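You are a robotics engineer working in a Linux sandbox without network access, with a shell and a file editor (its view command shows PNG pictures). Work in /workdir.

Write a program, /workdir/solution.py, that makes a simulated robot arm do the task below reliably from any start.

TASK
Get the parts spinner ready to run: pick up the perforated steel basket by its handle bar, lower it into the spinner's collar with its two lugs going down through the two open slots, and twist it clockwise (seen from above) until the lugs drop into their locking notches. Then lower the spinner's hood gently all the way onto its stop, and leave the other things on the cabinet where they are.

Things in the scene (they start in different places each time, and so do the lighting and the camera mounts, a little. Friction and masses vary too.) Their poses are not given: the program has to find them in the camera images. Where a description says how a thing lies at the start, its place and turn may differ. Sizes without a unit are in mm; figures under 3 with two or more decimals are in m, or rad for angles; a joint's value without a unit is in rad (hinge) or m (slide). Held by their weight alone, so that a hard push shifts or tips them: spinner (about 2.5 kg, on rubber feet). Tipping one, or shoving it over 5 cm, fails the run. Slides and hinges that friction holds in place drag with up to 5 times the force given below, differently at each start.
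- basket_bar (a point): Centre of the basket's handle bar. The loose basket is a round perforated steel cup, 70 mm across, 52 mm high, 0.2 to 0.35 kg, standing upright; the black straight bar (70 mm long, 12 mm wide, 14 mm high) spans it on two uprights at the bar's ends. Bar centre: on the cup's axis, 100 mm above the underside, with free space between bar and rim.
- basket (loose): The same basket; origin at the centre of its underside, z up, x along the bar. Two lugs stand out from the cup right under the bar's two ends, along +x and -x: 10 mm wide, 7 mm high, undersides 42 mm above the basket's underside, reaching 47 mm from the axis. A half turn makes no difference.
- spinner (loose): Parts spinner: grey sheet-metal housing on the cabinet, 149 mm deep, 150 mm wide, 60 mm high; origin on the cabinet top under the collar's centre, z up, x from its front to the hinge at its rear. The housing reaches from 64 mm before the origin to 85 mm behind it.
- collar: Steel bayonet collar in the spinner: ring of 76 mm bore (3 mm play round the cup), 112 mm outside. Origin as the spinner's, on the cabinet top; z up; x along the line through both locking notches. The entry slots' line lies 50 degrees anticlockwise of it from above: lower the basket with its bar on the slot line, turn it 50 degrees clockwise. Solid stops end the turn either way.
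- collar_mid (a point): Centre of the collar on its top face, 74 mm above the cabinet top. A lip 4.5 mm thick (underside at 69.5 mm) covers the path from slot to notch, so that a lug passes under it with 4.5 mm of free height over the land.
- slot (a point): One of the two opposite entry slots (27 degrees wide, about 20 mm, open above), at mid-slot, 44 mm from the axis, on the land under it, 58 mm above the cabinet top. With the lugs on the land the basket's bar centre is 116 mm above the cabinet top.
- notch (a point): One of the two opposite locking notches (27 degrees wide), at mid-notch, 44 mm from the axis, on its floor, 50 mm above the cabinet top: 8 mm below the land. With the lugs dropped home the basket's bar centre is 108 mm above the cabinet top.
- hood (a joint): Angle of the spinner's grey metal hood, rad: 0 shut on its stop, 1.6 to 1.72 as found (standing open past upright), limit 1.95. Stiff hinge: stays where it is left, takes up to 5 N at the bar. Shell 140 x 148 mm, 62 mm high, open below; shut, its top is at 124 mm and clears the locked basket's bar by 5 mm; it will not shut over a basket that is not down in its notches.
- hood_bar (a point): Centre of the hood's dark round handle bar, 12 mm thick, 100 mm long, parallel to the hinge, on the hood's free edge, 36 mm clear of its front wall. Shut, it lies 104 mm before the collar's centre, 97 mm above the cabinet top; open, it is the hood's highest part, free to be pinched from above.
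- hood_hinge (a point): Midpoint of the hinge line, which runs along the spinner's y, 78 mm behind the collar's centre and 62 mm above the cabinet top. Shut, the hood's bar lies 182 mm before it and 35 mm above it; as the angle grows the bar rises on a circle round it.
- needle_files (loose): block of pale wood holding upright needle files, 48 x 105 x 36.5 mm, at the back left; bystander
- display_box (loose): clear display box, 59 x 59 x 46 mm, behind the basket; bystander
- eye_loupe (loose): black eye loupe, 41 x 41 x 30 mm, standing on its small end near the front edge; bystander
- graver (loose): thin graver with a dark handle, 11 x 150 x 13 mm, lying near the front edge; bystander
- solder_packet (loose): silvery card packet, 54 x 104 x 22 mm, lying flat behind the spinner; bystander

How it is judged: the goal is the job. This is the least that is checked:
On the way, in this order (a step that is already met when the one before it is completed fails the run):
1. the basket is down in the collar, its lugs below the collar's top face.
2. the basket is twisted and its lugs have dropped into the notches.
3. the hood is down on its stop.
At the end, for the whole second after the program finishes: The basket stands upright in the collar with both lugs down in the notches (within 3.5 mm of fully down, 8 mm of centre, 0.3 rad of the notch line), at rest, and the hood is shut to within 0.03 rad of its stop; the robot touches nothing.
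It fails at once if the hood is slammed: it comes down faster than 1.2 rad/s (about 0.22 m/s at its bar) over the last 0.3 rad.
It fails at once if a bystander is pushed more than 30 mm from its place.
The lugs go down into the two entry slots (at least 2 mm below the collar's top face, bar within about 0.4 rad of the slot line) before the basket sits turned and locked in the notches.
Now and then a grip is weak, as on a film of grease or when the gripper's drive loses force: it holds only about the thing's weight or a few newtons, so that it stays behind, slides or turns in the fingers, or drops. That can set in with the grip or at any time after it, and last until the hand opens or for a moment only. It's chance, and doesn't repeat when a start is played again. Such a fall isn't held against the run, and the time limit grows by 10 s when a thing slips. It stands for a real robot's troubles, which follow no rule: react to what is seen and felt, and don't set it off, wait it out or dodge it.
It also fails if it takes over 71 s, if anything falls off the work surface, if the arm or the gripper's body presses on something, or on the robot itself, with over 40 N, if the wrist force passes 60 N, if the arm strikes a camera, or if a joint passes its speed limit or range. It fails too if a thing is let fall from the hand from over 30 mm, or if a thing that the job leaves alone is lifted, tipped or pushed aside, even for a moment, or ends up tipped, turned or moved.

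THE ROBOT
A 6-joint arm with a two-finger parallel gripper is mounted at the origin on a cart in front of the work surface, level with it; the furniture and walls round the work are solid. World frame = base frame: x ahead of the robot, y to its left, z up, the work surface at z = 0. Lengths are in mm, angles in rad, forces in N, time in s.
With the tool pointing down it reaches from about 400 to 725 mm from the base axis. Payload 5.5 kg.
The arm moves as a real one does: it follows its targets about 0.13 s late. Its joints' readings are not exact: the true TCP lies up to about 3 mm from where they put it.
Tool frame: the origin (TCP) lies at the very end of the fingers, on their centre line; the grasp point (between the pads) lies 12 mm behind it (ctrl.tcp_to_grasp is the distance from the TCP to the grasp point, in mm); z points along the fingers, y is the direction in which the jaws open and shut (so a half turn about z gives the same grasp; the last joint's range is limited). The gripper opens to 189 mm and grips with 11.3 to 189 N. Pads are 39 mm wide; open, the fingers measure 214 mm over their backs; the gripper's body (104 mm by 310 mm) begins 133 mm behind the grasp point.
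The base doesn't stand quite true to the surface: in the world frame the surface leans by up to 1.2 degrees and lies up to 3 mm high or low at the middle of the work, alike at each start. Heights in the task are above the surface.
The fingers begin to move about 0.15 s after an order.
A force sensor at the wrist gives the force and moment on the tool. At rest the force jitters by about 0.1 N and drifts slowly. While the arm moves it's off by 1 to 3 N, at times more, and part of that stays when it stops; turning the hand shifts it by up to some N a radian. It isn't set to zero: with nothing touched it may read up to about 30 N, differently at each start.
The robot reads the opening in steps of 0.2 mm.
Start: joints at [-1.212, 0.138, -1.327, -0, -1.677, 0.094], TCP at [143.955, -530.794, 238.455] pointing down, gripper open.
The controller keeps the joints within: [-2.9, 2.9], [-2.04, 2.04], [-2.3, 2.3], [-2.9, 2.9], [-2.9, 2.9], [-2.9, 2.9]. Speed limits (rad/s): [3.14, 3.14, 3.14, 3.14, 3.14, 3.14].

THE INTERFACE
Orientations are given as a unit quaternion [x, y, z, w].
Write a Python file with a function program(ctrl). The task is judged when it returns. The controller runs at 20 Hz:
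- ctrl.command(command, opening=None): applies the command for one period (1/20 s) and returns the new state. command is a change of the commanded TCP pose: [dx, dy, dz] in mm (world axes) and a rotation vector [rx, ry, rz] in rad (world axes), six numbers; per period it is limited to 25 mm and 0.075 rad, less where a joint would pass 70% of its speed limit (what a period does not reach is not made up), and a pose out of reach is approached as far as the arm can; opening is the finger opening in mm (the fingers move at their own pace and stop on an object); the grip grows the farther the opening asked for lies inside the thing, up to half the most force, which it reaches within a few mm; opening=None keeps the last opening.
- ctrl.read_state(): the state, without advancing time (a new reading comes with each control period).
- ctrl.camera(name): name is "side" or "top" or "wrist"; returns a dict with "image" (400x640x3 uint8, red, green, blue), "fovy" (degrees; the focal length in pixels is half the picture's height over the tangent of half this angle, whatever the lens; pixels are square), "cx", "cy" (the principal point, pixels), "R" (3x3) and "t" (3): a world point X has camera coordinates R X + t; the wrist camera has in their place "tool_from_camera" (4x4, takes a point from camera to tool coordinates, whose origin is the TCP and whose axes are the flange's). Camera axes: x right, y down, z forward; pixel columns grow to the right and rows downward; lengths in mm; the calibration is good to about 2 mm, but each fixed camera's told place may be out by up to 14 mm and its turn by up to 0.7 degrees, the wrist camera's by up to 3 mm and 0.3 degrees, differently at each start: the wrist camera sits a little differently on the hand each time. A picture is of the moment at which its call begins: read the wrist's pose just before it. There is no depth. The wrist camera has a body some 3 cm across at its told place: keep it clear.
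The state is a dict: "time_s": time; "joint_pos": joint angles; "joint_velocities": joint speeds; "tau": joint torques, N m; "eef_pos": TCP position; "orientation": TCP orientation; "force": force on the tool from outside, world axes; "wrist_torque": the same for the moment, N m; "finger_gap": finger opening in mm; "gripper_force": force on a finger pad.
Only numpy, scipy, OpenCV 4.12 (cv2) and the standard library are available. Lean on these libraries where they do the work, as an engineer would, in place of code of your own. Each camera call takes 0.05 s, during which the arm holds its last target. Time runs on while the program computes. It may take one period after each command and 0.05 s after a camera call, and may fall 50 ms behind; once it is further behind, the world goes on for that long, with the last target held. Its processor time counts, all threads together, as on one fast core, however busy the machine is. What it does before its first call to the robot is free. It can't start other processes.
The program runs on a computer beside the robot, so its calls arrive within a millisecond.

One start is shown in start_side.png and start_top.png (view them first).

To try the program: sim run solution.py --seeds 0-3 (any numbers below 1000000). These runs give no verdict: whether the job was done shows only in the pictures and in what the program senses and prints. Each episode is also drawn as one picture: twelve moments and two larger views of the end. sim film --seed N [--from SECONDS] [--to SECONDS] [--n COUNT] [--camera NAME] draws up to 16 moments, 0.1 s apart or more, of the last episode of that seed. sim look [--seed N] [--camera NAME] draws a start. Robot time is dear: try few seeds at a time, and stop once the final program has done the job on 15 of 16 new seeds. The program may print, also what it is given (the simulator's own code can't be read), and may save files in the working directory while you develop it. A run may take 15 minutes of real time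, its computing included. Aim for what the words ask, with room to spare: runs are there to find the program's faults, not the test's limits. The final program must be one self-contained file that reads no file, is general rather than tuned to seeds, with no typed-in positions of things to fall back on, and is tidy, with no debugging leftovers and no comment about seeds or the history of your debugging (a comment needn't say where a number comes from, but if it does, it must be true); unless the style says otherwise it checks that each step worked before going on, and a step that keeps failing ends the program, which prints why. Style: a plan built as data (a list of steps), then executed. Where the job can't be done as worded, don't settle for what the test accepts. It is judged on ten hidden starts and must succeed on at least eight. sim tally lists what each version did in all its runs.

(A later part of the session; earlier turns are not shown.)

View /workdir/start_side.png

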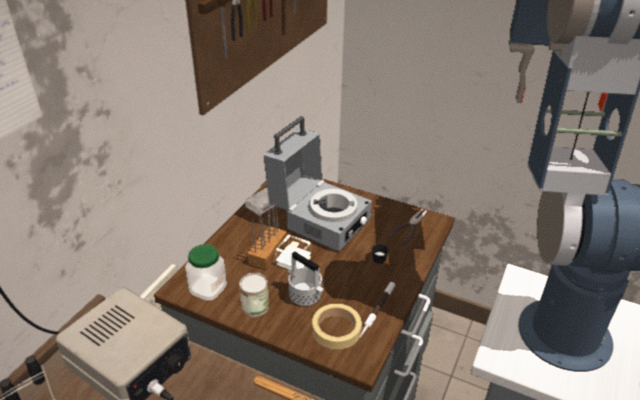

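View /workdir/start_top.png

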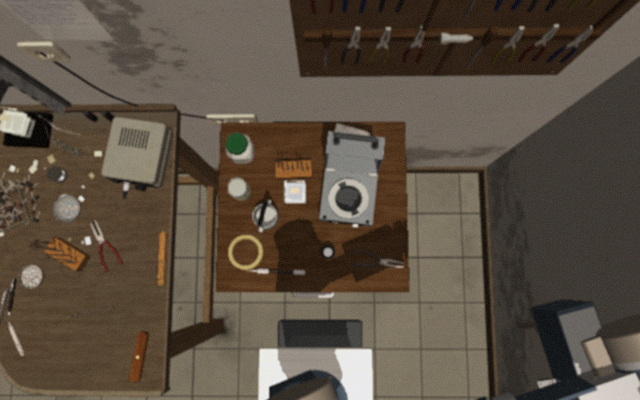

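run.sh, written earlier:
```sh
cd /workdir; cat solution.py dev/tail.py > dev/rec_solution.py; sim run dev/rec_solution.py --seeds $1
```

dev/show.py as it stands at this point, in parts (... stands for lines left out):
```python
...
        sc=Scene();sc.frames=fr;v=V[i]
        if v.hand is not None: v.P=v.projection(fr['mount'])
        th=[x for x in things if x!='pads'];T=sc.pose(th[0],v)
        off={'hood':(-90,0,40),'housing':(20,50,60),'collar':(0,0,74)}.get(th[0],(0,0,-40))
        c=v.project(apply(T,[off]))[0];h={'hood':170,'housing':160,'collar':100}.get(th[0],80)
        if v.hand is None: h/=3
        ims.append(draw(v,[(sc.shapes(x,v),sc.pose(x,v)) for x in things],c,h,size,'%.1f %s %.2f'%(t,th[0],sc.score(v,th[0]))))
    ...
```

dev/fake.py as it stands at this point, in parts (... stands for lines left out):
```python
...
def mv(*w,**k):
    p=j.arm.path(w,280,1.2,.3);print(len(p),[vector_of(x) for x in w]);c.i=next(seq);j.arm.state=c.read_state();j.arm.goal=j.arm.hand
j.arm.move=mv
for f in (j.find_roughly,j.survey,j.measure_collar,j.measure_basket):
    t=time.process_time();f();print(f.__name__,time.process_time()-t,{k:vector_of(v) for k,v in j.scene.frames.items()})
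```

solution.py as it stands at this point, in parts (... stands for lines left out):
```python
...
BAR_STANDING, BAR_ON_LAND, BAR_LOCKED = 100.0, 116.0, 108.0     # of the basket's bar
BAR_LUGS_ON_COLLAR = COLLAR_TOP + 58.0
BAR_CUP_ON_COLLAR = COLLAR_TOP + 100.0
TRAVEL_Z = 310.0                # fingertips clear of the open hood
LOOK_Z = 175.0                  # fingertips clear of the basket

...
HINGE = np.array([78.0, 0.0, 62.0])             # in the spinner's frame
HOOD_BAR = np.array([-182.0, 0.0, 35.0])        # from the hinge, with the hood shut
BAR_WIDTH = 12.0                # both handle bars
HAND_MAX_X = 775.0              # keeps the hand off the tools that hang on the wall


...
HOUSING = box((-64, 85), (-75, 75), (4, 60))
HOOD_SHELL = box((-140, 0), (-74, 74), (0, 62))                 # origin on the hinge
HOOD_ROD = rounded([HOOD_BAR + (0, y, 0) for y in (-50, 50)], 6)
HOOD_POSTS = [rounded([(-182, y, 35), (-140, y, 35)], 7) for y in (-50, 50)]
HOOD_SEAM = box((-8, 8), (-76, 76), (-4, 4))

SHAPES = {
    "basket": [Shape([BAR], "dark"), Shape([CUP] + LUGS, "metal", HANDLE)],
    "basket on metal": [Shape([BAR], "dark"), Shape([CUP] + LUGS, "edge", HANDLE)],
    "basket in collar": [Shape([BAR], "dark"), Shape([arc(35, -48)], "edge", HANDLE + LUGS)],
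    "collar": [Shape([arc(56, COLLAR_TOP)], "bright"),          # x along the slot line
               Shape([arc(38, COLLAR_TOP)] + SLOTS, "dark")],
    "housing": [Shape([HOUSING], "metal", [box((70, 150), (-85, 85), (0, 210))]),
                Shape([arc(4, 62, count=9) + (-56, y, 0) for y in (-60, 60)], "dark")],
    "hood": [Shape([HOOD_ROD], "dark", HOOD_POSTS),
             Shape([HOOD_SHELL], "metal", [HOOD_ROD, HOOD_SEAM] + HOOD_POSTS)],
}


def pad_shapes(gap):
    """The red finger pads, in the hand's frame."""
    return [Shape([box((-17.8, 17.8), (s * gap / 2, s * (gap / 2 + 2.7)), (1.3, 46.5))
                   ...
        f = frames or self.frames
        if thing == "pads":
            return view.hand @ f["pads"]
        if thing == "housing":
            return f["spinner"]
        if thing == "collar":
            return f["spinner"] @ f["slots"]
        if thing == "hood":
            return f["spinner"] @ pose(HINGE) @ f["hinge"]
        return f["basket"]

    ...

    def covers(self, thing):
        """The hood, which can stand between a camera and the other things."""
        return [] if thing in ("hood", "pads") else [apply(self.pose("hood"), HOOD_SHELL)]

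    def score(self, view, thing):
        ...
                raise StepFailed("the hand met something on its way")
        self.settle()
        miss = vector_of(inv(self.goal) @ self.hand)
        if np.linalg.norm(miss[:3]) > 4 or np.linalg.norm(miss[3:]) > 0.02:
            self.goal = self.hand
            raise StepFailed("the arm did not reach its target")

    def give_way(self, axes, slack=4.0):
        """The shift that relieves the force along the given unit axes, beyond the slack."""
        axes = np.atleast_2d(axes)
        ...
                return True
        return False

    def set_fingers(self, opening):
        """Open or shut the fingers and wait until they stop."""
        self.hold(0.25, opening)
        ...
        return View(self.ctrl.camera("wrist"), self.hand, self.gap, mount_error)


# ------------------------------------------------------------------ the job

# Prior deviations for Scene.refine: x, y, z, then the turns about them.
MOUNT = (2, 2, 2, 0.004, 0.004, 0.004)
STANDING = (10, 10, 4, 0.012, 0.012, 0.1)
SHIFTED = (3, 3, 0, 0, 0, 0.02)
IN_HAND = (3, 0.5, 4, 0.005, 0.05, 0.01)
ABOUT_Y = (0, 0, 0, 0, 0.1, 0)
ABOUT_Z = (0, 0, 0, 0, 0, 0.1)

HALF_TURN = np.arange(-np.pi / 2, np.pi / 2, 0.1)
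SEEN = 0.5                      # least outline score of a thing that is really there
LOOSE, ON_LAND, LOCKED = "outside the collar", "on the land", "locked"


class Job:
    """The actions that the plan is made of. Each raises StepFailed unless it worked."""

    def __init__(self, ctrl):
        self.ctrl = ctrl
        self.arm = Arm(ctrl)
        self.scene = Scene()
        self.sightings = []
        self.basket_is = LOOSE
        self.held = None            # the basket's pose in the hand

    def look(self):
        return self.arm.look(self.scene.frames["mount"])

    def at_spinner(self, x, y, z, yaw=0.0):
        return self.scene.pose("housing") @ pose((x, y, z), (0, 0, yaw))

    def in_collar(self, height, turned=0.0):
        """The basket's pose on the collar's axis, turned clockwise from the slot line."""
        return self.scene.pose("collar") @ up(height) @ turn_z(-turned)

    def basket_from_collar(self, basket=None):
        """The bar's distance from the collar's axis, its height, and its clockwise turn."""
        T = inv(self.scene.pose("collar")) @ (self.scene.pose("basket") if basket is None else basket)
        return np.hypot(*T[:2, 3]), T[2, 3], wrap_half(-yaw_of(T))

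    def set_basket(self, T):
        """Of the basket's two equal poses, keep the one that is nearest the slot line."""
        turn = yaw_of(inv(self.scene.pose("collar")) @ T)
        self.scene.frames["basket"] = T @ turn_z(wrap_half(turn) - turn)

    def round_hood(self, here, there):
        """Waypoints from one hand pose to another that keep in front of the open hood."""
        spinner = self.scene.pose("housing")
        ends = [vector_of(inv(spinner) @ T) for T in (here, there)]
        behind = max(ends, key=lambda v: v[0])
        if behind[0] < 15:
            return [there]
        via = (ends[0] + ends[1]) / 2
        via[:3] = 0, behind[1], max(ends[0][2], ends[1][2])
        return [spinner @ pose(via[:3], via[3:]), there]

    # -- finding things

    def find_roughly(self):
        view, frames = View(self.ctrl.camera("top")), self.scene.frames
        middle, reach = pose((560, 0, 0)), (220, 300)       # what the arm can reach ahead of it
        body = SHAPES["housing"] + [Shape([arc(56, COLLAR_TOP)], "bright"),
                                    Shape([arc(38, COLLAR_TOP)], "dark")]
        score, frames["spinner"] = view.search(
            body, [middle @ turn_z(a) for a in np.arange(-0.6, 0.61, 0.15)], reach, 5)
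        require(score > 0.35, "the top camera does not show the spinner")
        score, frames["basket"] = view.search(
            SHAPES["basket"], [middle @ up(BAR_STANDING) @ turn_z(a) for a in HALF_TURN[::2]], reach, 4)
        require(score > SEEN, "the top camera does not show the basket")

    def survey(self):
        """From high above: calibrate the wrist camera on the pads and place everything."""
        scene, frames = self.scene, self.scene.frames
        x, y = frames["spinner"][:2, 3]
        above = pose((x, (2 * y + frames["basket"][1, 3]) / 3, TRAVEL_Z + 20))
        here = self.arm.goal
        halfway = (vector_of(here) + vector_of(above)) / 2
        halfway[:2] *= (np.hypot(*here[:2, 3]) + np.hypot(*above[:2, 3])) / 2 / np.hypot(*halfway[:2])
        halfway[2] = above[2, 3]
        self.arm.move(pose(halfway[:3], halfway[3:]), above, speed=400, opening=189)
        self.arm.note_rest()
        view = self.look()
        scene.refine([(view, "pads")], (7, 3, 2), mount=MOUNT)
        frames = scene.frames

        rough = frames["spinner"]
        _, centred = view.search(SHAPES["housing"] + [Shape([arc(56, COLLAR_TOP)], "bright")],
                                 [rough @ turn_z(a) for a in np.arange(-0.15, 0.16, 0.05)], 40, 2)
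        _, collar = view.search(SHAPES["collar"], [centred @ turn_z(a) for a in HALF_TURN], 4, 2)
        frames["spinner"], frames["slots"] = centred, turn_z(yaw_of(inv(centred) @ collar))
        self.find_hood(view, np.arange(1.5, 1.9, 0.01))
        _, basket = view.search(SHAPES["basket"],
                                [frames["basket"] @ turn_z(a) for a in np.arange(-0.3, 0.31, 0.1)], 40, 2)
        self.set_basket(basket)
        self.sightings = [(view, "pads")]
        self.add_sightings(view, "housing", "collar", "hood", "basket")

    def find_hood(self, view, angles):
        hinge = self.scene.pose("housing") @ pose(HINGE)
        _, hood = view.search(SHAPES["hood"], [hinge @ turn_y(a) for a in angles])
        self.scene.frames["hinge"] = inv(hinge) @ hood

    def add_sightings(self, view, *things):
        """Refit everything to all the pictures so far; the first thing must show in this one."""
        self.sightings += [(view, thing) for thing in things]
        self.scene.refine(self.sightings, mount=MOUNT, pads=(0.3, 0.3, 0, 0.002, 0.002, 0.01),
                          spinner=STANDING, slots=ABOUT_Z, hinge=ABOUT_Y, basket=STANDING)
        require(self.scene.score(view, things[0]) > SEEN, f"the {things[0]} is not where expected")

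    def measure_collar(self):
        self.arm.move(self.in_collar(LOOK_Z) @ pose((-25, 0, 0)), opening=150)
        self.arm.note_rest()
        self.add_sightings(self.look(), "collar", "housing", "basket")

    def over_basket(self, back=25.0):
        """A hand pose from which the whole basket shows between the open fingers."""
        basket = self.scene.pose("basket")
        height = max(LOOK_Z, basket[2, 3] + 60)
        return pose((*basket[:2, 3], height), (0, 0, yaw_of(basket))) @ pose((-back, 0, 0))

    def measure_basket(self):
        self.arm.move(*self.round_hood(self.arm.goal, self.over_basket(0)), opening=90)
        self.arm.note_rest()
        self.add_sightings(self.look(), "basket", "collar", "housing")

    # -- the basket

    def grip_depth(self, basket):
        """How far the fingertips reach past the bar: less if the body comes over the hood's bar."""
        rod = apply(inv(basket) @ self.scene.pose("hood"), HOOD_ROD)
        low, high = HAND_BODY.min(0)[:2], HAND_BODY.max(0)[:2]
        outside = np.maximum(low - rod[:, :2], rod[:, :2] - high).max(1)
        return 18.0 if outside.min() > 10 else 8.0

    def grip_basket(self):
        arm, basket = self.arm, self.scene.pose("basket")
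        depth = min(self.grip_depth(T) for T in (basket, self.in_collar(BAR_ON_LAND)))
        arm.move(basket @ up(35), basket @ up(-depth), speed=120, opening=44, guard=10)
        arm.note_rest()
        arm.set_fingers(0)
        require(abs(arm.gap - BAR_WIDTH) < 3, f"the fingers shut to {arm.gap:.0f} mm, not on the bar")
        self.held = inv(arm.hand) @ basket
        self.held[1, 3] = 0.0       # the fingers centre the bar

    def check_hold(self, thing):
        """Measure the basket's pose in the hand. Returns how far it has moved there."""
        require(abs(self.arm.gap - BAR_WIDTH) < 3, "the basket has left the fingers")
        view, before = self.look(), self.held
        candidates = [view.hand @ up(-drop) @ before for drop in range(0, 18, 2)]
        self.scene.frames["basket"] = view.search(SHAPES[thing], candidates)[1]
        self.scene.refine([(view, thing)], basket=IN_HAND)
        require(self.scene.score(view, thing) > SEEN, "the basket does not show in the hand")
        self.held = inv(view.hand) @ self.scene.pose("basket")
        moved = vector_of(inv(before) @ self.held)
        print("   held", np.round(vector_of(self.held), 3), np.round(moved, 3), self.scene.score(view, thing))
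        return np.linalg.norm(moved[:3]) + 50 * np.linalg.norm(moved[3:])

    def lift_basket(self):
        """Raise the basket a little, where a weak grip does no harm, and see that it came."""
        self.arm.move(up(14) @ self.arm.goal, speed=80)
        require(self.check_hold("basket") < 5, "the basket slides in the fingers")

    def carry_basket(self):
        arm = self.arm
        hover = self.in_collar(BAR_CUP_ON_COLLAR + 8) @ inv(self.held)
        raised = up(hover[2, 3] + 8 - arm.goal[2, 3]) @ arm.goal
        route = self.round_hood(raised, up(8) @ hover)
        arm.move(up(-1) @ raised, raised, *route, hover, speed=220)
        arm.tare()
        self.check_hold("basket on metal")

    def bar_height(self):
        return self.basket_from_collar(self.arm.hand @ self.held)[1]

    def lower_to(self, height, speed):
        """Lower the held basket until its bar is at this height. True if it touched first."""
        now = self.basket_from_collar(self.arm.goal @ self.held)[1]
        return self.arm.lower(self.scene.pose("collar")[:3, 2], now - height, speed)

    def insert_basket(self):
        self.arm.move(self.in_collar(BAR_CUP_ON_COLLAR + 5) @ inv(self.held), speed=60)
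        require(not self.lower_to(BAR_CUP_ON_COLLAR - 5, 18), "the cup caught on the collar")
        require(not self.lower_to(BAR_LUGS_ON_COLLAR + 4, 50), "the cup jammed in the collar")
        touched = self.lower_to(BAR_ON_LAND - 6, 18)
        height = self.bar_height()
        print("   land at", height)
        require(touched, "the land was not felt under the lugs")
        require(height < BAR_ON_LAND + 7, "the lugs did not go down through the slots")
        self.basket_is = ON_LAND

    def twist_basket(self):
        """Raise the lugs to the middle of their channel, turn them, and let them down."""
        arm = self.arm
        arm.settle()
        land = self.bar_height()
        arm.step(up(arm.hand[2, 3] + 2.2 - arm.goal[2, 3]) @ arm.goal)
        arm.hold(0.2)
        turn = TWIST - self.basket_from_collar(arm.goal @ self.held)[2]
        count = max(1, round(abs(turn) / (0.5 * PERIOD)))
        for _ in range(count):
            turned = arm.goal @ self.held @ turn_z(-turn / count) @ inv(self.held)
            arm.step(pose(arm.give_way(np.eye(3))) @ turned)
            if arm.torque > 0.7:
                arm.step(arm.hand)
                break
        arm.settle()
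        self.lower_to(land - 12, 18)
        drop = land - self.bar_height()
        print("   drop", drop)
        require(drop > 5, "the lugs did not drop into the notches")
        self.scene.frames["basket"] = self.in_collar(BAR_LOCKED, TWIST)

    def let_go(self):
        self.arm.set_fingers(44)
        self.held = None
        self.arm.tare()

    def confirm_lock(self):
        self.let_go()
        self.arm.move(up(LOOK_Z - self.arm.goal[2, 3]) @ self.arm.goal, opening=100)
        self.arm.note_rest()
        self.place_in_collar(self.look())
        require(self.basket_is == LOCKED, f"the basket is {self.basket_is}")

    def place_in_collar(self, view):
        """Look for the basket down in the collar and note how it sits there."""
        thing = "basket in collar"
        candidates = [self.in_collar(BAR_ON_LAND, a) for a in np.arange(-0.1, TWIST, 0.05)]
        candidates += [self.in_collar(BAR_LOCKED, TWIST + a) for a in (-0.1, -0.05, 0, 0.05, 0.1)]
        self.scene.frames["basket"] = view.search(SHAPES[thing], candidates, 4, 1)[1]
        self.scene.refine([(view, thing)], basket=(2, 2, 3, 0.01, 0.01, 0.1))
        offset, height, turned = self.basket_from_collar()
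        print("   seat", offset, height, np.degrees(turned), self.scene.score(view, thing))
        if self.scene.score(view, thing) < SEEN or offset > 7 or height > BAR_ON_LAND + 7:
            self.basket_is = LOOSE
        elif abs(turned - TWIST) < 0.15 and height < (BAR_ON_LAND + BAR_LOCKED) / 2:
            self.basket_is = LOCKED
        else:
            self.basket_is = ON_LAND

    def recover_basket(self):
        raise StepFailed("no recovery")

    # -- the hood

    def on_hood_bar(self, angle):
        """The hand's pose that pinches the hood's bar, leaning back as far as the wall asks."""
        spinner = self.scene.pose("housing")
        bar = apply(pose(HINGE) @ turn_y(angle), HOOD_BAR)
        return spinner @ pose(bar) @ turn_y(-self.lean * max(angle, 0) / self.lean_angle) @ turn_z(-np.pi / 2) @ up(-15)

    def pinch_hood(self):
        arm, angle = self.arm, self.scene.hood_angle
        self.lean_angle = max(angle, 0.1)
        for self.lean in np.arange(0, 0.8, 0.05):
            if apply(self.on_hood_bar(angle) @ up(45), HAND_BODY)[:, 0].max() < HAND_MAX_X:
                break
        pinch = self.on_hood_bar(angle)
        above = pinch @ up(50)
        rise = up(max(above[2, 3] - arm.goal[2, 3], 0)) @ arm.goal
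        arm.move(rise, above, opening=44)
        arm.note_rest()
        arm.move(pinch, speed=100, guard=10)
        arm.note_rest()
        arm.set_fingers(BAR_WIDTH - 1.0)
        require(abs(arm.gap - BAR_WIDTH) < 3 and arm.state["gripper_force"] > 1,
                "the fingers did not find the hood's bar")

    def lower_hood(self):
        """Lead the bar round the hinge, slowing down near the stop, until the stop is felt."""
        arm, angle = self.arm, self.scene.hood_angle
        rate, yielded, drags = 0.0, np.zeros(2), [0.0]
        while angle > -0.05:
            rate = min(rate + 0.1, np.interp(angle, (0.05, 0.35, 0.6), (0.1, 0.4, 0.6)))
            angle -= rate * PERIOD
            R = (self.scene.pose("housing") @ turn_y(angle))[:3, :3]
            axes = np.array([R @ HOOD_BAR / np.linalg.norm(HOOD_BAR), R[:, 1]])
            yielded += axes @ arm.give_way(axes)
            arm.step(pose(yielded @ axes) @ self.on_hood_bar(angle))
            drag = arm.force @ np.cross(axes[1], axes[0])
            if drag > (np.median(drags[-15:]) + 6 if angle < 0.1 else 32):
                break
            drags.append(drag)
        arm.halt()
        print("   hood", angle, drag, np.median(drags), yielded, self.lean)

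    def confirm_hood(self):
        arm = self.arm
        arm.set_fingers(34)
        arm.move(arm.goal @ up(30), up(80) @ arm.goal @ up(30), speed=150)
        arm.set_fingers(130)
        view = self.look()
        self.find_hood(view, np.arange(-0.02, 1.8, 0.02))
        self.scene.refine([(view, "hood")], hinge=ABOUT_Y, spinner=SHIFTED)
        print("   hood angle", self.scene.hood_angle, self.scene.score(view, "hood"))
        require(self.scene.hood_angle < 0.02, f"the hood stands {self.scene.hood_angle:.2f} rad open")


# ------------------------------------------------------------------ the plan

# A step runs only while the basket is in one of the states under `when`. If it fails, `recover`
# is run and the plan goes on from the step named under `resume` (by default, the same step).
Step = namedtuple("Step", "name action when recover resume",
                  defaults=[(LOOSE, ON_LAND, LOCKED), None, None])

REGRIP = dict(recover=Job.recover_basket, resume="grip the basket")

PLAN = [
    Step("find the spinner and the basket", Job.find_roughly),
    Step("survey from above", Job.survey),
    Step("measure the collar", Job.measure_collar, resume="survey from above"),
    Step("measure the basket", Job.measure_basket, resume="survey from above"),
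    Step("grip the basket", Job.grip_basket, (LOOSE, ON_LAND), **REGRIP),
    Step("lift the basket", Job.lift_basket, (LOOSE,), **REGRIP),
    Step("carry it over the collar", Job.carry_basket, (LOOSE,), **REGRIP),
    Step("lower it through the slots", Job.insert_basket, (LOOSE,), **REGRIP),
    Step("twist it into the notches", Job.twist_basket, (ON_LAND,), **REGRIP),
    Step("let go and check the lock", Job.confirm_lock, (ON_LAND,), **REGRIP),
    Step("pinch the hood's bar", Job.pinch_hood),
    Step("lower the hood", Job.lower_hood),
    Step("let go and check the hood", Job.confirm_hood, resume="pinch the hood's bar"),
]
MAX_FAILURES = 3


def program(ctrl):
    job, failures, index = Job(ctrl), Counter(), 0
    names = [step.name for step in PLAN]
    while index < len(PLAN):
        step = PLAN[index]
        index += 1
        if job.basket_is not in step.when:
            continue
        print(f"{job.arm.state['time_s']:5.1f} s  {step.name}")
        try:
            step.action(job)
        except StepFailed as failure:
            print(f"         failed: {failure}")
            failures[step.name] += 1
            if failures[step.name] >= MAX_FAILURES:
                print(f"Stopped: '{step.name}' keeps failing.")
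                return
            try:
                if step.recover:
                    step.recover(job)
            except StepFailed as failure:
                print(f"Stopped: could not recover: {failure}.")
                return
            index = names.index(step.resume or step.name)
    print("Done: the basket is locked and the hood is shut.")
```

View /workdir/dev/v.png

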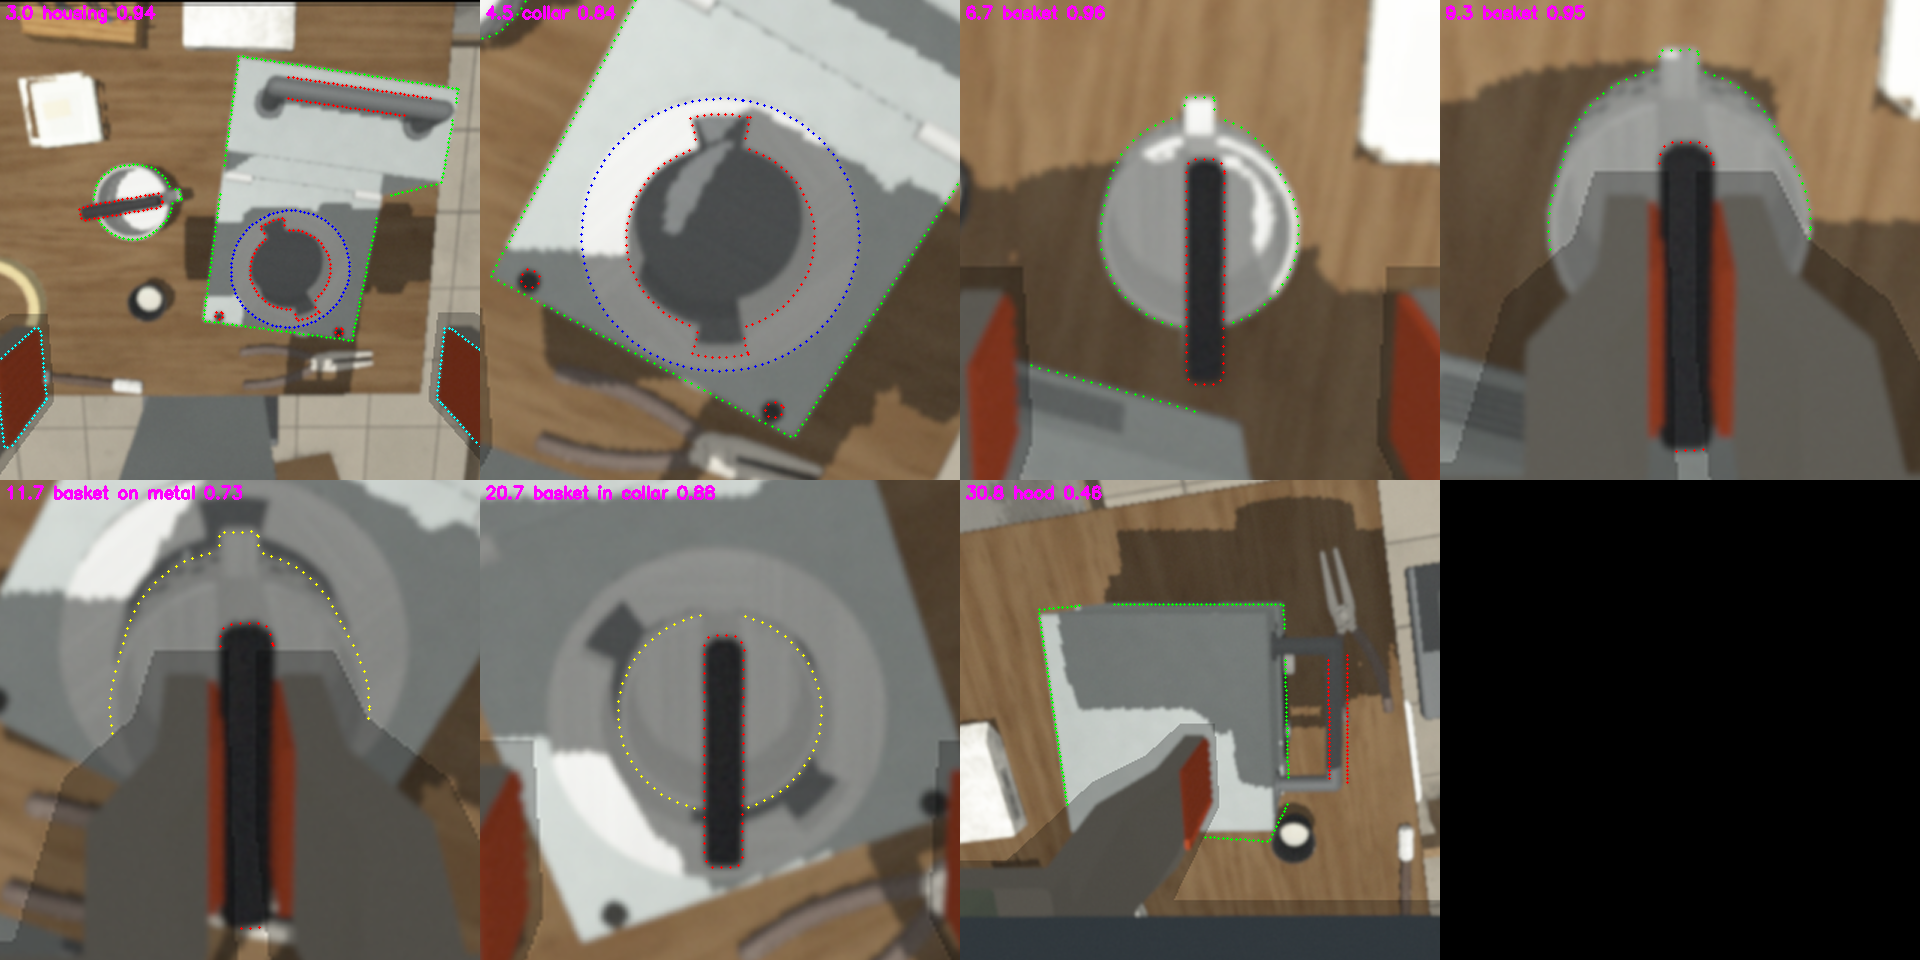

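```bash
cd /workdir; python3 - <<'E'
s=open('solution.py').read()
def rep(a,b):
    global s
    assert s.count(a)==1,(s.count(a),a)
    s=s.replace(a,b)
rep('''    "basket on metal": [Shape([BAR], "dark"), Shape([CUP] + LUGS, "edge", HANDLE)],
    "basket in collar": [Shape([BAR], "dark"), Shape([arc(35, -48)], "edge", HANDLE + LUGS)],
''','''    "basket's bar": [Shape([BAR], "dark")],
    "basket over metal": [Shape([BAR], "dark"), Shape([arc(35, -48)], "edge", HANDLE + LUGS)],
''')
rep('''             Shape([HOOD_SHELL], "metal", [HOOD_ROD, HOOD_SEAM] + HOOD_POSTS)],
''','''             Shape([HOOD_SHELL], "metal", [HOOD_ROD, HOOD_SEAM] + HOOD_POSTS)],
    "lowered hood": [Shape([HOOD_ROD] + HOOD_POSTS, "metal", [HOOD_SHELL]),
                     Shape([HOOD_SHELL], "metal", [HOOD_ROD, HOOD_RIM] + HOOD_POSTS)],
    "housing under hood": [Shape([HOUSING], "metal", [box((-66, 90), (-76, 76), (60, 130))])],
''')
rep('''HOOD_SEAM = box((-8, 8), (-76, 76), (-4, 4))
''','''HOOD_SEAM = box((-8, 8), (-76, 76), (-4, 4))
HOOD_RIM = box((-142, 8), (-76, 76), (-4, 4))
''')
rep('''[rounded([(-182, y, 35), (-140, y, 35)], 7) for''','''[rounded([(-182, y, 35), (-140, y, 35)], 6) for''')
rep('''        if thing == "housing":
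            return f["spinner"]''','''        if thing.startswith("housing"):
            return f["spinner"]''')
rep('''        if thing == "hood":
            return f''','''        if thing.endswith("hood"):
            return f''')
rep('''return [] if thing in ("hood", "pads") else''','''return [] if thing == "pads" or thing.endswith("hood") else''')
rep('''np.linalg.norm(miss[:3]) > 4 or np.linalg.norm(miss[3:]) > 0.02''','''np.linalg.norm(miss[:3]) > 10 or np.linalg.norm(miss[3:]) > 0.04''')
a=s.index('    def give_way');b=s.index('    def set_fingers')
s=s[:a]+'''    def give_way(self, axes, low=-4.0, high=4.0):
        """The shifts along the unit axes that relieve any force outside the allowed band."""
        load = axes @ self.force
        return np.clip(0.03 * (load - np.clip(load, low, high)), -0.4, 0.4)

    def lower(self, axis, stages, touch=4.5):
        """Go down along `axis` by (distance, speed) stages, yielding sideways.

        Returns True if a contact stopped the hand.
        """
        strides = []
        for distance, speed in stages:
            count = int(np.ceil(distance / (speed * PERIOD)))
            strides += [distance / count for _ in range(count)]
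        level = np.eye(3)[:2]
        for stride in strides + [0.0] * 4:
            self.step(pose(self.give_way(level) @ level - axis * stride) @ self.goal)
            if self.force @ axis > touch:
                self.halt()
                return True
        return False

'''+s[b:]
a=s.index('# ------------------------------------------------------------------ the job');b=s.index('MAX_FAILURES = 3')
s=s[:a]+'''# ------------------------------------------------------------------ the job

# Prior deviations for Scene.refine: x, y, z, then the turns about them.
MOUNT = (2, 2, 2, 0.004, 0.004, 0.004)
PADS = (0.3, 0.3, 0, 0.002, 0.002, 0.01)
STANDING = (10, 10, 4, 0.012, 0.012, 0.1)
SHIFTED = (1.5, 1.5, 0, 0, 0, 0.01)
IN_HAND = (3, 0.5, 4, 0.005, 0.05, 0.01)
SLID = (1, 0.5, 4, 0, 0, 0)
ABOUT_Y = (0, 0, 0, 0, 0.1, 0)
ABOUT_Z = (0, 0, 0, 0, 0, 0.1)

HALF_TURN = np.arange(-np.pi / 2, np.pi / 2, 0.1)
SEEN = 0.5                      # least outline score of a thing that is where it is expected
FOUND = 0.7                     # the same, when it was searched for far and wide
ROUND_COLLAR = [Shape([arc(56, COLLAR_TOP)], "bright"), Shape([arc(38, COLLAR_TOP)], "dark")]

ON_CABINET, ON_SPINNER = "on the cabinet", "on top of the spinner"
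ON_LAND, LOCKED = "in the collar, not locked", "locked"


class Job:
    """The actions that the plan is made of. Each raises StepFailed unless it worked."""

    def __init__(self, ctrl):
        self.ctrl = ctrl
        self.arm = Arm(ctrl)
        self.scene = Scene()
        self.overview = None        # the last picture from high above
        self.sightings = []         # what the present estimate rests on
        self.basket_is = ON_CABINET
        self.held = None            # the basket's pose in the hand
        self.picked_at = None       # the hand's pose where it took the basket off the cabinet
        self.lean_per_angle = 0.0   # how far the hand leans back per rad of the hood
        self.stop_felt = False

    def look(self):
        return self.arm.look(self.scene.frames["mount"])

    def in_collar(self, height, turned=0.0):
        """The basket's pose on the collar's axis, turned clockwise from the slot line."""
        return self.scene.pose("collar") @ up(height) @ turn_z(-turned)

    def from_collar(self, basket):
        """The bar's distance from the collar's axis, its height, and its clockwise turn."""
        T = inv(self.scene.pose("collar")) @ basket
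        return np.hypot(*T[:2, 3]), T[2, 3], wrap_half(-yaw_of(T))

    def raised_to(self, height):
        return up(max(height - self.arm.goal[2, 3], 0)) @ self.arm.goal

    def round_hood(self, here, there):
        """Waypoints from one hand pose to another that keep in front of the open hood."""
        spinner = self.scene.pose("housing")
        ends = [vector_of(inv(spinner) @ T) for T in (here, there)]
        behind = max(ends, key=lambda v: v[0])
        if behind[0] < 15:
            return [there]
        turn = (ends[0][3:] + ends[1][3:]) / 2
        return [spinner @ pose((0, behind[1], max(ends[0][2], ends[1][2])), turn), there]

    # -- finding things

    def find_roughly(self):
        view, frames = View(self.ctrl.camera("top")), self.scene.frames
        middle, reach = pose((560, 0, 0)), (220, 300)       # what the arm can reach ahead of it
        score, frames["spinner"] = view.search(
            SHAPES["housing"] + ROUND_COLLAR,
            [middle @ turn_z(a) for a in np.arange(-0.6, 0.61, 0.15)], reach, 5)
        require(score > 0.35, "the top camera does not show the spinner")
        score, frames["basket"] = view.search(
            SHAPES["basket"], [middle @ up(BAR_STANDING) @ turn_z(a) for a in HALF_TURN[::2]],
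            reach, 4)
        require(score > SEEN, "the top camera does not show the basket")

    def survey(self):
        """From high above: calibrate the wrist camera on the pads, place spinner and hood."""
        arm, scene = self.arm, self.scene
        spinner, basket = scene.pose("housing"), scene.pose("basket")
        above = pose((spinner[0, 3], (spinner[1, 3] + basket[1, 3]) / 2, SURVEY_Z))
        risen = self.raised_to(SURVEY_Z)
        halfway = (vector_of(risen) + vector_of(above)) / 2         # on an arc round the base
        radius = (np.hypot(*risen[:2, 3]) + np.hypot(*above[:2, 3])) / 2
        halfway[:2] *= radius / np.hypot(*halfway[:2])
        arm.move(risen, pose(halfway[:3], halfway[3:]), above, speed=330)
        arm.set_fingers(189)
        arm.note_rest()

        view = self.look()
        scene.refine([(view, "pads")], (7, 3, 2), mount=MOUNT)
        _, spinner = view.search(SHAPES["housing"] + ROUND_COLLAR[:1],
                                 [spinner @ turn_z(a) for a in np.arange(-0.15, 0.16, 0.05)], 40, 2)
        scene.frames["spinner"] = spinner
        if self.picked_at is None:
            _, collar = view.search(SHAPES["collar"], [spinner @ turn_z(a) for a in HALF_TURN], 4, 2)
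            scene.frames["slots"] = turn_z(yaw_of(inv(spinner) @ collar))
        self.find_hood(view, "hood", np.arange(1.4, 1.95, 0.01))
        self.overview, self.sightings = view, [(view, "pads")]
        self.add_sightings(view, "housing", "collar", "hood")

    def find_hood(self, view, thing, angles):
        hinge = self.scene.pose("housing") @ pose(HINGE)
        score, hood = view.search(SHAPES[thing], [hinge @ turn_y(a) for a in angles])
        self.scene.frames["hinge"] = inv(hinge) @ hood
        return score

    def add_sightings(self, view, *things):
        """Refit everything to all the pictures so far; the first thing must show in this one."""
        self.sightings += [(view, thing) for thing in things]
        self.scene.refine(self.sightings, mount=MOUNT, pads=PADS, spinner=STANDING,
                          slots=ABOUT_Z, hinge=ABOUT_Y, basket=STANDING)
        require(self.scene.score(view, things[0]) > SEEN, f"the {things[0]} is not where expected")

    def find_basket(self):
        """Search the overview for the basket: on the cabinet, else in or on the spinner."""
        view, spinner = self.overview, self.scene.pose("housing")
        under_hand = (inv(spinner) @ view.hand)[:2, 3]
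        standing = [spinner @ pose((*under_hand, BAR_STANDING), (0, 0, a)) for a in HALF_TURN[::2]]
        score, basket = view.search(SHAPES["basket"], standing, (190, 250), 3)
        _, basket = view.search(SHAPES["basket"],
                                [basket @ turn_z(a) for a in np.arange(-0.12, 0.13, 0.04)], 3, 1)
        self.set_basket(basket)
        print("   table score", score, self.scene.score(view, "basket"))
        if self.scene.score(view, "basket") > FOUND:
            self.basket_is = ON_CABINET
            self.add_sightings(view, "basket")
            return
        seated = [self.in_collar(height, a) for a in HALF_TURN
                  for height in (BAR_ON_LAND, BAR_LUGS_ON_COLLAR)]
        on_top = [self.in_collar(BAR_CUP_ON_COLLAR, a) for a in HALF_TURN]
        score, basket = max(view.search(SHAPES["basket over metal"], seated, 4, 2),
                            view.search(SHAPES["basket over metal"], on_top, 50, 2),
                            key=lambda found: found[0])
        print("   spinner score", score)
        require(score > FOUND, "the basket is not standing anywhere in sight")
        self.set_basket(basket)
        self.basket_is = ON_SPINNER
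        self.add_sightings(view, "basket over metal")

    def set_basket(self, T):
        """Of the basket's two equal poses, keep the one that is nearest the slot line."""
        turn = yaw_of(inv(self.scene.pose("collar")) @ T)
        self.scene.frames["basket"] = T @ turn_z(wrap_half(turn) - turn)

    def measure_collar(self):
        self.arm.move(self.in_collar(LOOK_Z) @ pose((-25, 0, 0)), opening=150)
        self.arm.note_rest()
        self.add_sightings(self.look(), "collar", "housing", "basket")

    def measure_basket(self):
        arm, basket = self.arm, self.scene.pose("basket")
        over = pose(basket[:3, 3] + (0, 0, LOOK_Z - BAR_STANDING), (0, 0, yaw_of(basket)))
        arm.move(*self.round_hood(arm.goal, over), opening=90)
        arm.note_rest()
        if self.basket_is == ON_CABINET:
            self.add_sightings(self.look(), "basket", "collar", "housing")
        else:
            self.add_sightings(self.look(), "basket over metal", "housing")
            self.note_seat()

    def note_seat(self):
        """Tell from the basket's measured pose how it sits in the spinner."""
        offset, height, turned = self.from_collar(self.scene.pose("basket"))
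        print("   seat", offset, height, np.degrees(turned))
        if offset > 8 or height > (BAR_ON_LAND + BAR_LUGS_ON_COLLAR) / 2:
            self.basket_is = ON_SPINNER
        elif abs(turned - TWIST) < 0.15 and height < (BAR_ON_LAND + BAR_LOCKED) / 2:
            self.basket_is = LOCKED
        else:
            self.basket_is = ON_LAND

    # -- the basket

    def grip_depth(self, basket):
        """How far the fingertips reach past the bar: less if the body comes over the hood's bar."""
        rod = apply(inv(basket) @ self.scene.pose("hood"), HOOD_ROD)
        low, high = HAND_BODY.min(0)[:2], HAND_BODY.max(0)[:2]
        outside = np.maximum(low - rod[:, :2], rod[:, :2] - high).max(1)
        return 20.0 if outside.min() > 10 else 8.0

    @property
    def has_bar(self):
        return abs(self.arm.gap - BAR_WIDTH) < 3

    def grip_basket(self):
        arm, basket = self.arm, self.scene.pose("basket")
        depth = min(self.grip_depth(T) for T in (basket, self.in_collar(BAR_ON_LAND)))
        arm.move(basket @ up(35), basket @ up(-depth), speed=120, opening=44, guard=10)
        arm.note_rest()
        arm.set_fingers(0)
        require(self.has_bar, f"the fingers shut to {arm.gap:.0f} mm, not on the bar")
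        self.held = inv(arm.hand) @ basket
        self.held[1, 3] = 0.0       # the fingers centre the bar
        if self.basket_is == ON_CABINET:
            self.picked_at = arm.goal

    def measure_hold(self, thing, spread):
        """The basket's pose in the hand as seen now, and how far that is from the known one."""
        require(self.has_bar, "the basket has left the fingers")
        view = self.look()
        slid = [view.hand @ up(-drop) @ self.held for drop in range(0, 26, 2)]
        self.scene.frames["basket"] = view.search(SHAPES[thing], slid)[1]
        self.scene.refine([(view, thing)], (3, 2), basket=spread)
        require(self.scene.score(view, thing) > SEEN, "the basket does not show in the hand")
        held = inv(view.hand) @ self.scene.pose("basket")
        moved = vector_of(inv(self.held) @ held)
        print("   held", np.round(vector_of(held), 3), np.round(moved, 3), self.scene.score(view, thing))
        return held, np.linalg.norm(moved[:3]) + 50 * np.linalg.norm(moved[3:])

    def lift_basket(self):
        """Raise the basket a little, where a fall does no harm, and see that it came along."""
        self.arm.move(up(14) @ self.arm.goal, speed=80)
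        if self.basket_is == ON_CABINET:
            self.held, moved = self.measure_hold("basket", IN_HAND)
        else:
            _, moved = self.measure_hold("basket's bar", SLID)
        require(moved < 5, "the basket slides in the fingers")

    def carry_basket(self):
        arm = self.arm
        hover = self.in_collar(BAR_CUP_ON_COLLAR + 7) @ inv(self.held)
        risen = self.raised_to(hover[2, 3] + 10)
        arm.move(risen, *self.round_hood(risen, up(10) @ hover), hover, speed=220)
        arm.tare()
        held, moved = self.measure_hold("basket's bar", SLID)
        if moved > 3:
            self.held = held

    def insert_basket(self):
        """Lower the basket onto the land, slowly wherever it might meet the collar."""
        arm = self.arm
        height = self.from_collar(arm.goal @ self.held)[1]
        stages = []
        for level, speed in ((BAR_CUP_ON_COLLAR - 5, 10), (BAR_LUGS_ON_COLLAR + 6, 50),
                             (BAR_LUGS_ON_COLLAR - 4, 12), (BAR_ON_LAND + 5, 25),
                             (BAR_ON_LAND - 5, 6)):
            stages.append((max(height - level, 0), speed))
            height = min(height, level)
        touched = arm.lower(self.scene.pose("collar")[:3, 2], stages)
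        height = self.from_collar(arm.hand @ self.held)[1]
        print("   land at", height, touched)
        require(self.has_bar, "the basket has left the fingers")
        require(height < BAR_ON_LAND + 8, "the basket caught on the collar")
        require(touched, "the land was not felt under the lugs")
        self.basket_is = ON_LAND

    def twist_basket(self):
        """Turn the bar between slack fingers: the lugs ride on the land and drop by their weight."""
        arm, play = self.arm, 1.6
        turn = TWIST - self.from_collar(arm.hand @ self.held)[2] + play / PAD_WIDTH
        arm.set_fingers(arm.gap + play)
        arm.tare()
        end = arm.goal @ self.held @ turn_z(-turn) @ inv(self.held)
        for goal in arm.path([end], speed=50, spin=0.45, ramp=0.4):
            arm.step(goal)
            if arm.torque > 0.5 or np.linalg.norm(arm.force) > 15:
                arm.step(arm.hand)
                break
        arm.hold(0.4)
        left = TWIST - self.from_collar(arm.hand @ self.held)[2]
        require(left < 0.1, f"the basket stuck {np.degrees(left):.0f} degrees short of the notches")

    def let_go(self):
        self.arm.set_fingers(44)
        self.arm.tare()
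        self.held = None

    def confirm_lock(self):
        arm, scene, thing = self.arm, self.scene, "basket over metal"
        self.let_go()
        arm.move(self.raised_to(LOOK_Z))
        arm.set_fingers(150)
        arm.note_rest()
        view = self.look()
        scene.refine([(view, "housing"), (view, "collar")], spinner=SHIFTED)
        seats = [self.in_collar(BAR_ON_LAND, a) for a in np.arange(-0.1, TWIST + 0.1, 0.05)]
        seats += [self.in_collar(BAR_LOCKED, TWIST + a) for a in np.arange(-0.1, 0.11, 0.05)]
        scene.frames["basket"] = view.search(SHAPES[thing], seats, 4, 1)[1]
        scene.refine([(view, thing)], basket=(2, 2, 3, 0.01, 0.01, 0.1))
        require(scene.score(view, thing) > SEEN, "the basket does not show in the collar")
        self.note_seat()
        require(self.basket_is == LOCKED, f"the basket is {self.basket_is}")

    def put_basket_down(self):
        """After a failure: leave a basket that is in the bore there, else take it back."""
        arm = self.arm
        if self.held is not None and self.has_bar:
            offset, height, _ = self.from_collar(arm.hand @ self.held)
            if offset > 8 or height > BAR_CUP_ON_COLLAR - 10:
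                if np.linalg.norm((arm.goal - self.picked_at)[:2, 3]) > 10:
                    risen = self.raised_to(self.picked_at[2, 3] + COLLAR_TOP + 30)
                    back = up(risen[2, 3] - self.picked_at[2, 3]) @ self.picked_at
                    arm.move(risen, *self.round_hood(risen, back), up(25) @ self.picked_at,
                             speed=220, guard=35)
                arm.tare()
                arm.lower(np.array([0, 0, 1.0]), [(arm.goal[2, 3] - self.picked_at[2, 3], 15)])
        self.let_go()

    # -- the hood

    def on_hood_bar(self, angle):
        """The hand's pose that pinches the hood's bar. The bar rolls a little along the pads."""
        bar = pose(apply(pose(HINGE) @ turn_y(angle), HOOD_BAR))
        lean = turn_y(-self.lean_per_angle * max(angle, 0))
        return self.scene.pose("housing") @ bar @ lean @ turn_z(-np.pi / 2) @ up(-22)

    def pinch_hood(self):
        arm, scene = self.arm, self.scene
        for self.lean_per_angle in np.arange(0, 0.5, 0.025):
            above = self.on_hood_bar(scene.hood_angle) @ up(55)
            if apply(above, HAND_BODY)[:, 0].max() < HAND_MAX_X:
                break
        arm.move(self.raised_to(above[2, 3] + 10), up(10) @ above, above, opening=60)
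        arm.note_rest()
        if scene.hood_angle > 1.3:
            a0 = scene.hood_angle
            scene.refine([(self.look(), "hood")], (3, 2), hinge=(0, 0, 0, 0, 0.01, 0))
            print("   hood refit", a0, scene.hood_angle)
        arm.move(self.on_hood_bar(scene.hood_angle), speed=90, opening=36, guard=10)
        arm.note_rest()
        arm.set_fingers(BAR_WIDTH + 7)
        arm.set_fingers(BAR_WIDTH - 1)
        require(self.has_bar and arm.state["gripper_force"] > 1, "the fingers missed the hood's bar")

    def lower_hood(self):
        """Lead the bar round the hinge, ever more slowly, until the stop is felt."""
        arm, angle = self.arm, self.scene.hood_angle
        rate, yielded, drags = 0.0, np.zeros(2), [0.0]
        self.stop_felt = False
        while angle > -0.08 and not self.stop_felt:
            rate = min(rate + 0.04, np.interp(angle, (0.05, 0.3, 0.6), (0.045, 0.35, 0.5)))
            angle -= rate * PERIOD
            R = (self.scene.pose("housing") @ turn_y(angle))[:3, :3]
            axes = np.array([R @ HOOD_BAR / np.linalg.norm(HOOD_BAR), R[:, 1]])
            # While the hood is high, pressing toward the hinge keeps the spinner on its feet.
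            pressing = np.interp(angle, (0.5, 1.0), (5, 25))
            yielded += arm.give_way(axes, high=(pressing, 4))
            arm.step(pose(yielded @ axes) @ self.on_hood_bar(angle))
            drag = arm.force @ np.cross(axes[1], axes[0])
            self.stop_felt = angle < 0.08 and len(drags) > 8 and drag > np.median(drags[-20:]) + 4
            drags.append(drag)
            if np.linalg.norm(arm.force) > 40 or arm.state["gripper_force"] < 1:
                break
        arm.halt()
        print("   hood", angle, drag, np.median(drags), max(drags), yielded, self.lean_per_angle, self.stop_felt)

    def confirm_hood(self):
        arm, scene = self.arm, self.scene
        self.leave_hood_bar()
        viewpoint = scene.pose("housing") @ pose((-130, 20, 220), (0, 0, -np.pi / 2))
        arm.move(self.raised_to(viewpoint[2, 3]), up(max(arm.goal[2, 3] - viewpoint[2, 3], 0)) @ viewpoint,
                 viewpoint)
        arm.set_fingers(150)
        view = self.look()
        score = self.find_hood(view, "lowered hood", np.arange(-0.02, 1.8, 0.02))
        scene.refine([(view, "lowered hood"), (view, "housing under hood")], (3, 2),
                     hinge=ABOUT_Y, spinner=SHIFTED)
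        print("   hood angle", scene.hood_angle, score, scene.score(view, "lowered hood"))
        require(scene.hood_angle < (0.03 if self.stop_felt else 0.01),
                f"the hood stands {scene.hood_angle:.2f} rad open")

    def leave_hood_bar(self):
        self.arm.set_fingers(34)
        self.arm.tare()
        self.arm.move(self.arm.goal @ up(45), speed=150)


# ------------------------------------------------------------------ the plan

# A step runs only while the basket is in one of the states under `when`. If it fails, `recover`
# is run and the plan goes on from the step named under `resume` (by default, the same step).
OUTSIDE = (ON_CABINET, ON_SPINNER)
Step = namedtuple("Step", "name action when recover resume",
                  defaults=[(*OUTSIDE, ON_LAND, LOCKED), None, None])

START_OVER = dict(recover=Job.put_basket_down, resume="survey from above")

PLAN = [
    Step("find the spinner and the basket", Job.find_roughly),
    Step("survey from above", Job.survey),
    Step("find the basket", Job.find_basket, **START_OVER),
    Step("measure the collar", Job.measure_collar, (ON_CABINET,), **START_OVER),
    Step("measure the basket", Job.measure_basket, **START_OVER),
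    Step("grip the basket", Job.grip_basket, (*OUTSIDE, ON_LAND), **START_OVER),
    Step("lift the basket", Job.lift_basket, OUTSIDE, **START_OVER),
    Step("carry it over the collar", Job.carry_basket, OUTSIDE, **START_OVER),
    Step("lower it through the slots", Job.insert_basket, OUTSIDE, **START_OVER),
    Step("twist it into the notches", Job.twist_basket, (ON_LAND,), **START_OVER),
    Step("let go and check the lock", Job.confirm_lock, (ON_LAND,), **START_OVER),
    Step("pinch the hood's bar", Job.pinch_hood, recover=Job.leave_hood_bar),
    Step("lower the hood", Job.lower_hood),
    Step("let go and check the hood", Job.confirm_hood, resume="pinch the hood's bar"),
]
'''+s[b:]
rep('TRAVEL_Z = 310.0 ','SURVEY_Z = 330.0 ')
rep('HAND_MAX_X = ','PAD_WIDTH = 39.0\nHAND_MAX_X = ')
open('solution.py','w').write(s)
E
sed -i "s/off={'hood':(-90,0,40),/off={'hood':(-90,0,40),'lowered hood':(-90,0,40),/; s/h={'hood':170,/h={'hood':170,'lowered hood':150,/" dev/show.py
sed -i 's/for f in (j.find_roughly,j.survey,/j.arm.set_fingers=lambda o:0\nfor f in (j.find_roughly,j.survey,j.find_basket,/' dev/fake.py; python3 dev/fake.py | cut -c1-200 && bash dev/run.sh 0-1
```

```text
find_roughly 1.2050205459999999 {'mount': array([0., 0., 0., 0., 0., 0.]), 'pads': array([0., 0., 0., 0., 0., 0.]), 'spinner': array([ 475.  , -105.  ,    0.  ,    0.  ,    0.  ,   -0.15]), 'basket': 
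58 [array([ 143.945, -530.632,  330.   ,    0.001,    0.001,   -1.306]), array([ 379.983, -344.49 ,  330.   ,    0.   ,    0.   ,   -0.653]), array([475. , -30.5, 330. ,   0. ,   0. ,   0. ])]
survey 1.350754191 {'mount': array([-0.948, -1.097,  1.718,  0.003,  0.005,  0.002]), 'pads': array([ 0.006, -0.009,  0.   ,  0.001, -0.   , -0.001]), 'spinner': array([ 467.236, -110.565,   -3.217,  
   table score 0.8015649318695068 0.947709858417511
find_basket 2.5199562220000002 {'mount': array([-1.38 , -1.096,  1.773,  0.003,  0.006,  0.002]), 'pads': array([ 0.007, -0.018, -0.   ,  0.001, -0.   , -0.001]), 'spinner': array([ 466.931, -111.106,
20 [array([ 446.817, -118.751,  172.283,   -0.005,    0.019,    0.377])]
measure_collar 1.4360251909999997 {'mount': array([ 0.096, -2.108,  1.829, -0.002,  0.001,  0.005]), 'pads': array([-0.013,  0.013,  0.   ,  0.002, -0.   , -0.005]), 'spinner': array([ 465.534, -109.2
35 [array([490.917,  48.249, 170.186,  -0.001,   0.001,   0.862]), array([528.495,  42.833, 169.602,   0.   ,   0.   ,   1.724])]
measure_basket 1.387552005999999 {'mount': array([ 0.253, -2.095,  1.848, -0.002,  0.001,  0.008]), 'pads': array([-0.013,  0.017,  0.   ,  0.003, -0.   , -0.008]), 'spinner': array([ 465.484, -109.38
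seed 0: ran (38.95 s, 2.25 s of it while the program computed)
  peaks (forces smoothed over 0.04 s; joint_speed as a share of its limit): {'wrist_N': 11.72, 'joint_speed': 0.4}
  printed:
      0.0 s  find the spinner and the basket
      0.0 s  survey from above
      3.8 s  find the basket
       table score 0.7837966680526733 0.9453197717666626
      3.8 s  measure the collar
      6.5 s  measure the basket
      8.7 s  grip the basket
     10.6 s  lift the basket
       held [-0.307 -0.142 18.232  0.001  0.008 -0.004] [-0.335 -0.142 -1.307  0.     0.007 -0.004] 0.9505676627159119
     11.4 s  carry it over the collar
       held [-0.623 -0.298 16.976  0.001  0.008 -0.004] [-0.305 -0.158 -1.258  0.     0.    -0.   ] 0.9746003150939941
     13.8 s  lower it through the slots
       land at 113.96130305688237 True
     18.3 s  twist it into the notches
     21.5 s  let go and check the lock
       seat 1.0201734490591847 106.374590010439 52.87373844586302
     23.6 s  pinch the hood's bar
       hood refit 1.6915313489571655 1.6920628907538369
     27.7 s  lower the hood
       hood -0.021717161246107616 8.542165200913779 4.69055252521665 8.616238128727854 [-0.103  0.719] 0.0 True
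     34.1 s  let go and check the hood
       hood angle -0.012643370728233915 0.9123818874359131 0.9317545890808105
    Done: the basket is locked and the hood is shut.
    dev/rec/217053_1760.pkl spinner [ 466.626 -110.476   -2.356   -0.012    0.012   -0.153] slot 29.9 mount [ 0.461 -1.675  1.685  0.001  0.001  0.012]
seed 1: ran (38.6 s, 2.15 s of it while the program computed)
  peaks (forces smoothed over 0.04 s; joint_speed as a share of its limit): {'wrist_N': 15.91, 'joint_speed': 0.4}
  printed:
      0.0 s  find the spinner and the basket
      0.0 s  survey from above
      3.9 s  find the basket
       table score 0.909477174282074 0.9528606534004211
      3.9 s  measure the collar
      6.5 s  measure the basket
      7.8 s  grip the basket
      9.7 s  lift the basket
       held [-0.775 -0.013 17.466 -0.     0.    -0.001] [-0.476 -0.011 -2.174  0.001 -0.001 -0.001] 0.9321991801261902
     10.5 s  carry it over the collar
       held [-0.785 -0.079 17.246 -0.     0.    -0.001] [-0.01  -0.065 -0.22   0.    -0.     0.   ] 0.9700891375541687
     12.2 s  lower it through the slots
       land at 113.33447709475904 True
     16.8 s  twist it into the notches
     19.9 s  let go and check the lock
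       seat 1.0275381991952062 106.62889501724057 50.710871492651364
     21.9 s  pinch the hood's bar
       hood refit 1.6315984442775908 1.6353554682592846
     26.1 s  lower the hood
       hood -0.08082672884074844 8.794629135660045 4.68993897321533 8.794629135660045 [-0.989 -0.37 ] 0.15000000000000002 False
     33.8 s  let go and check the hood
       hood angle -0.01947933759936982 0.9330279231071472 0.9351884722709656
    Done: the basket is locked and the hood is shut.
    dev/rec/217057_1759.pkl spinner [ 536.156 -121.091   -2.567   -0.011    0.011    0.131] slot 29.9 mount [ 3.113 -0.984  1.666  0.001 -0.001  0.008]
seed 0 drawn, picture: /workdir/pics/film_5_0.png
seed 1 drawn, picture: /workdir/pics/film_5_1.png
2 run
```

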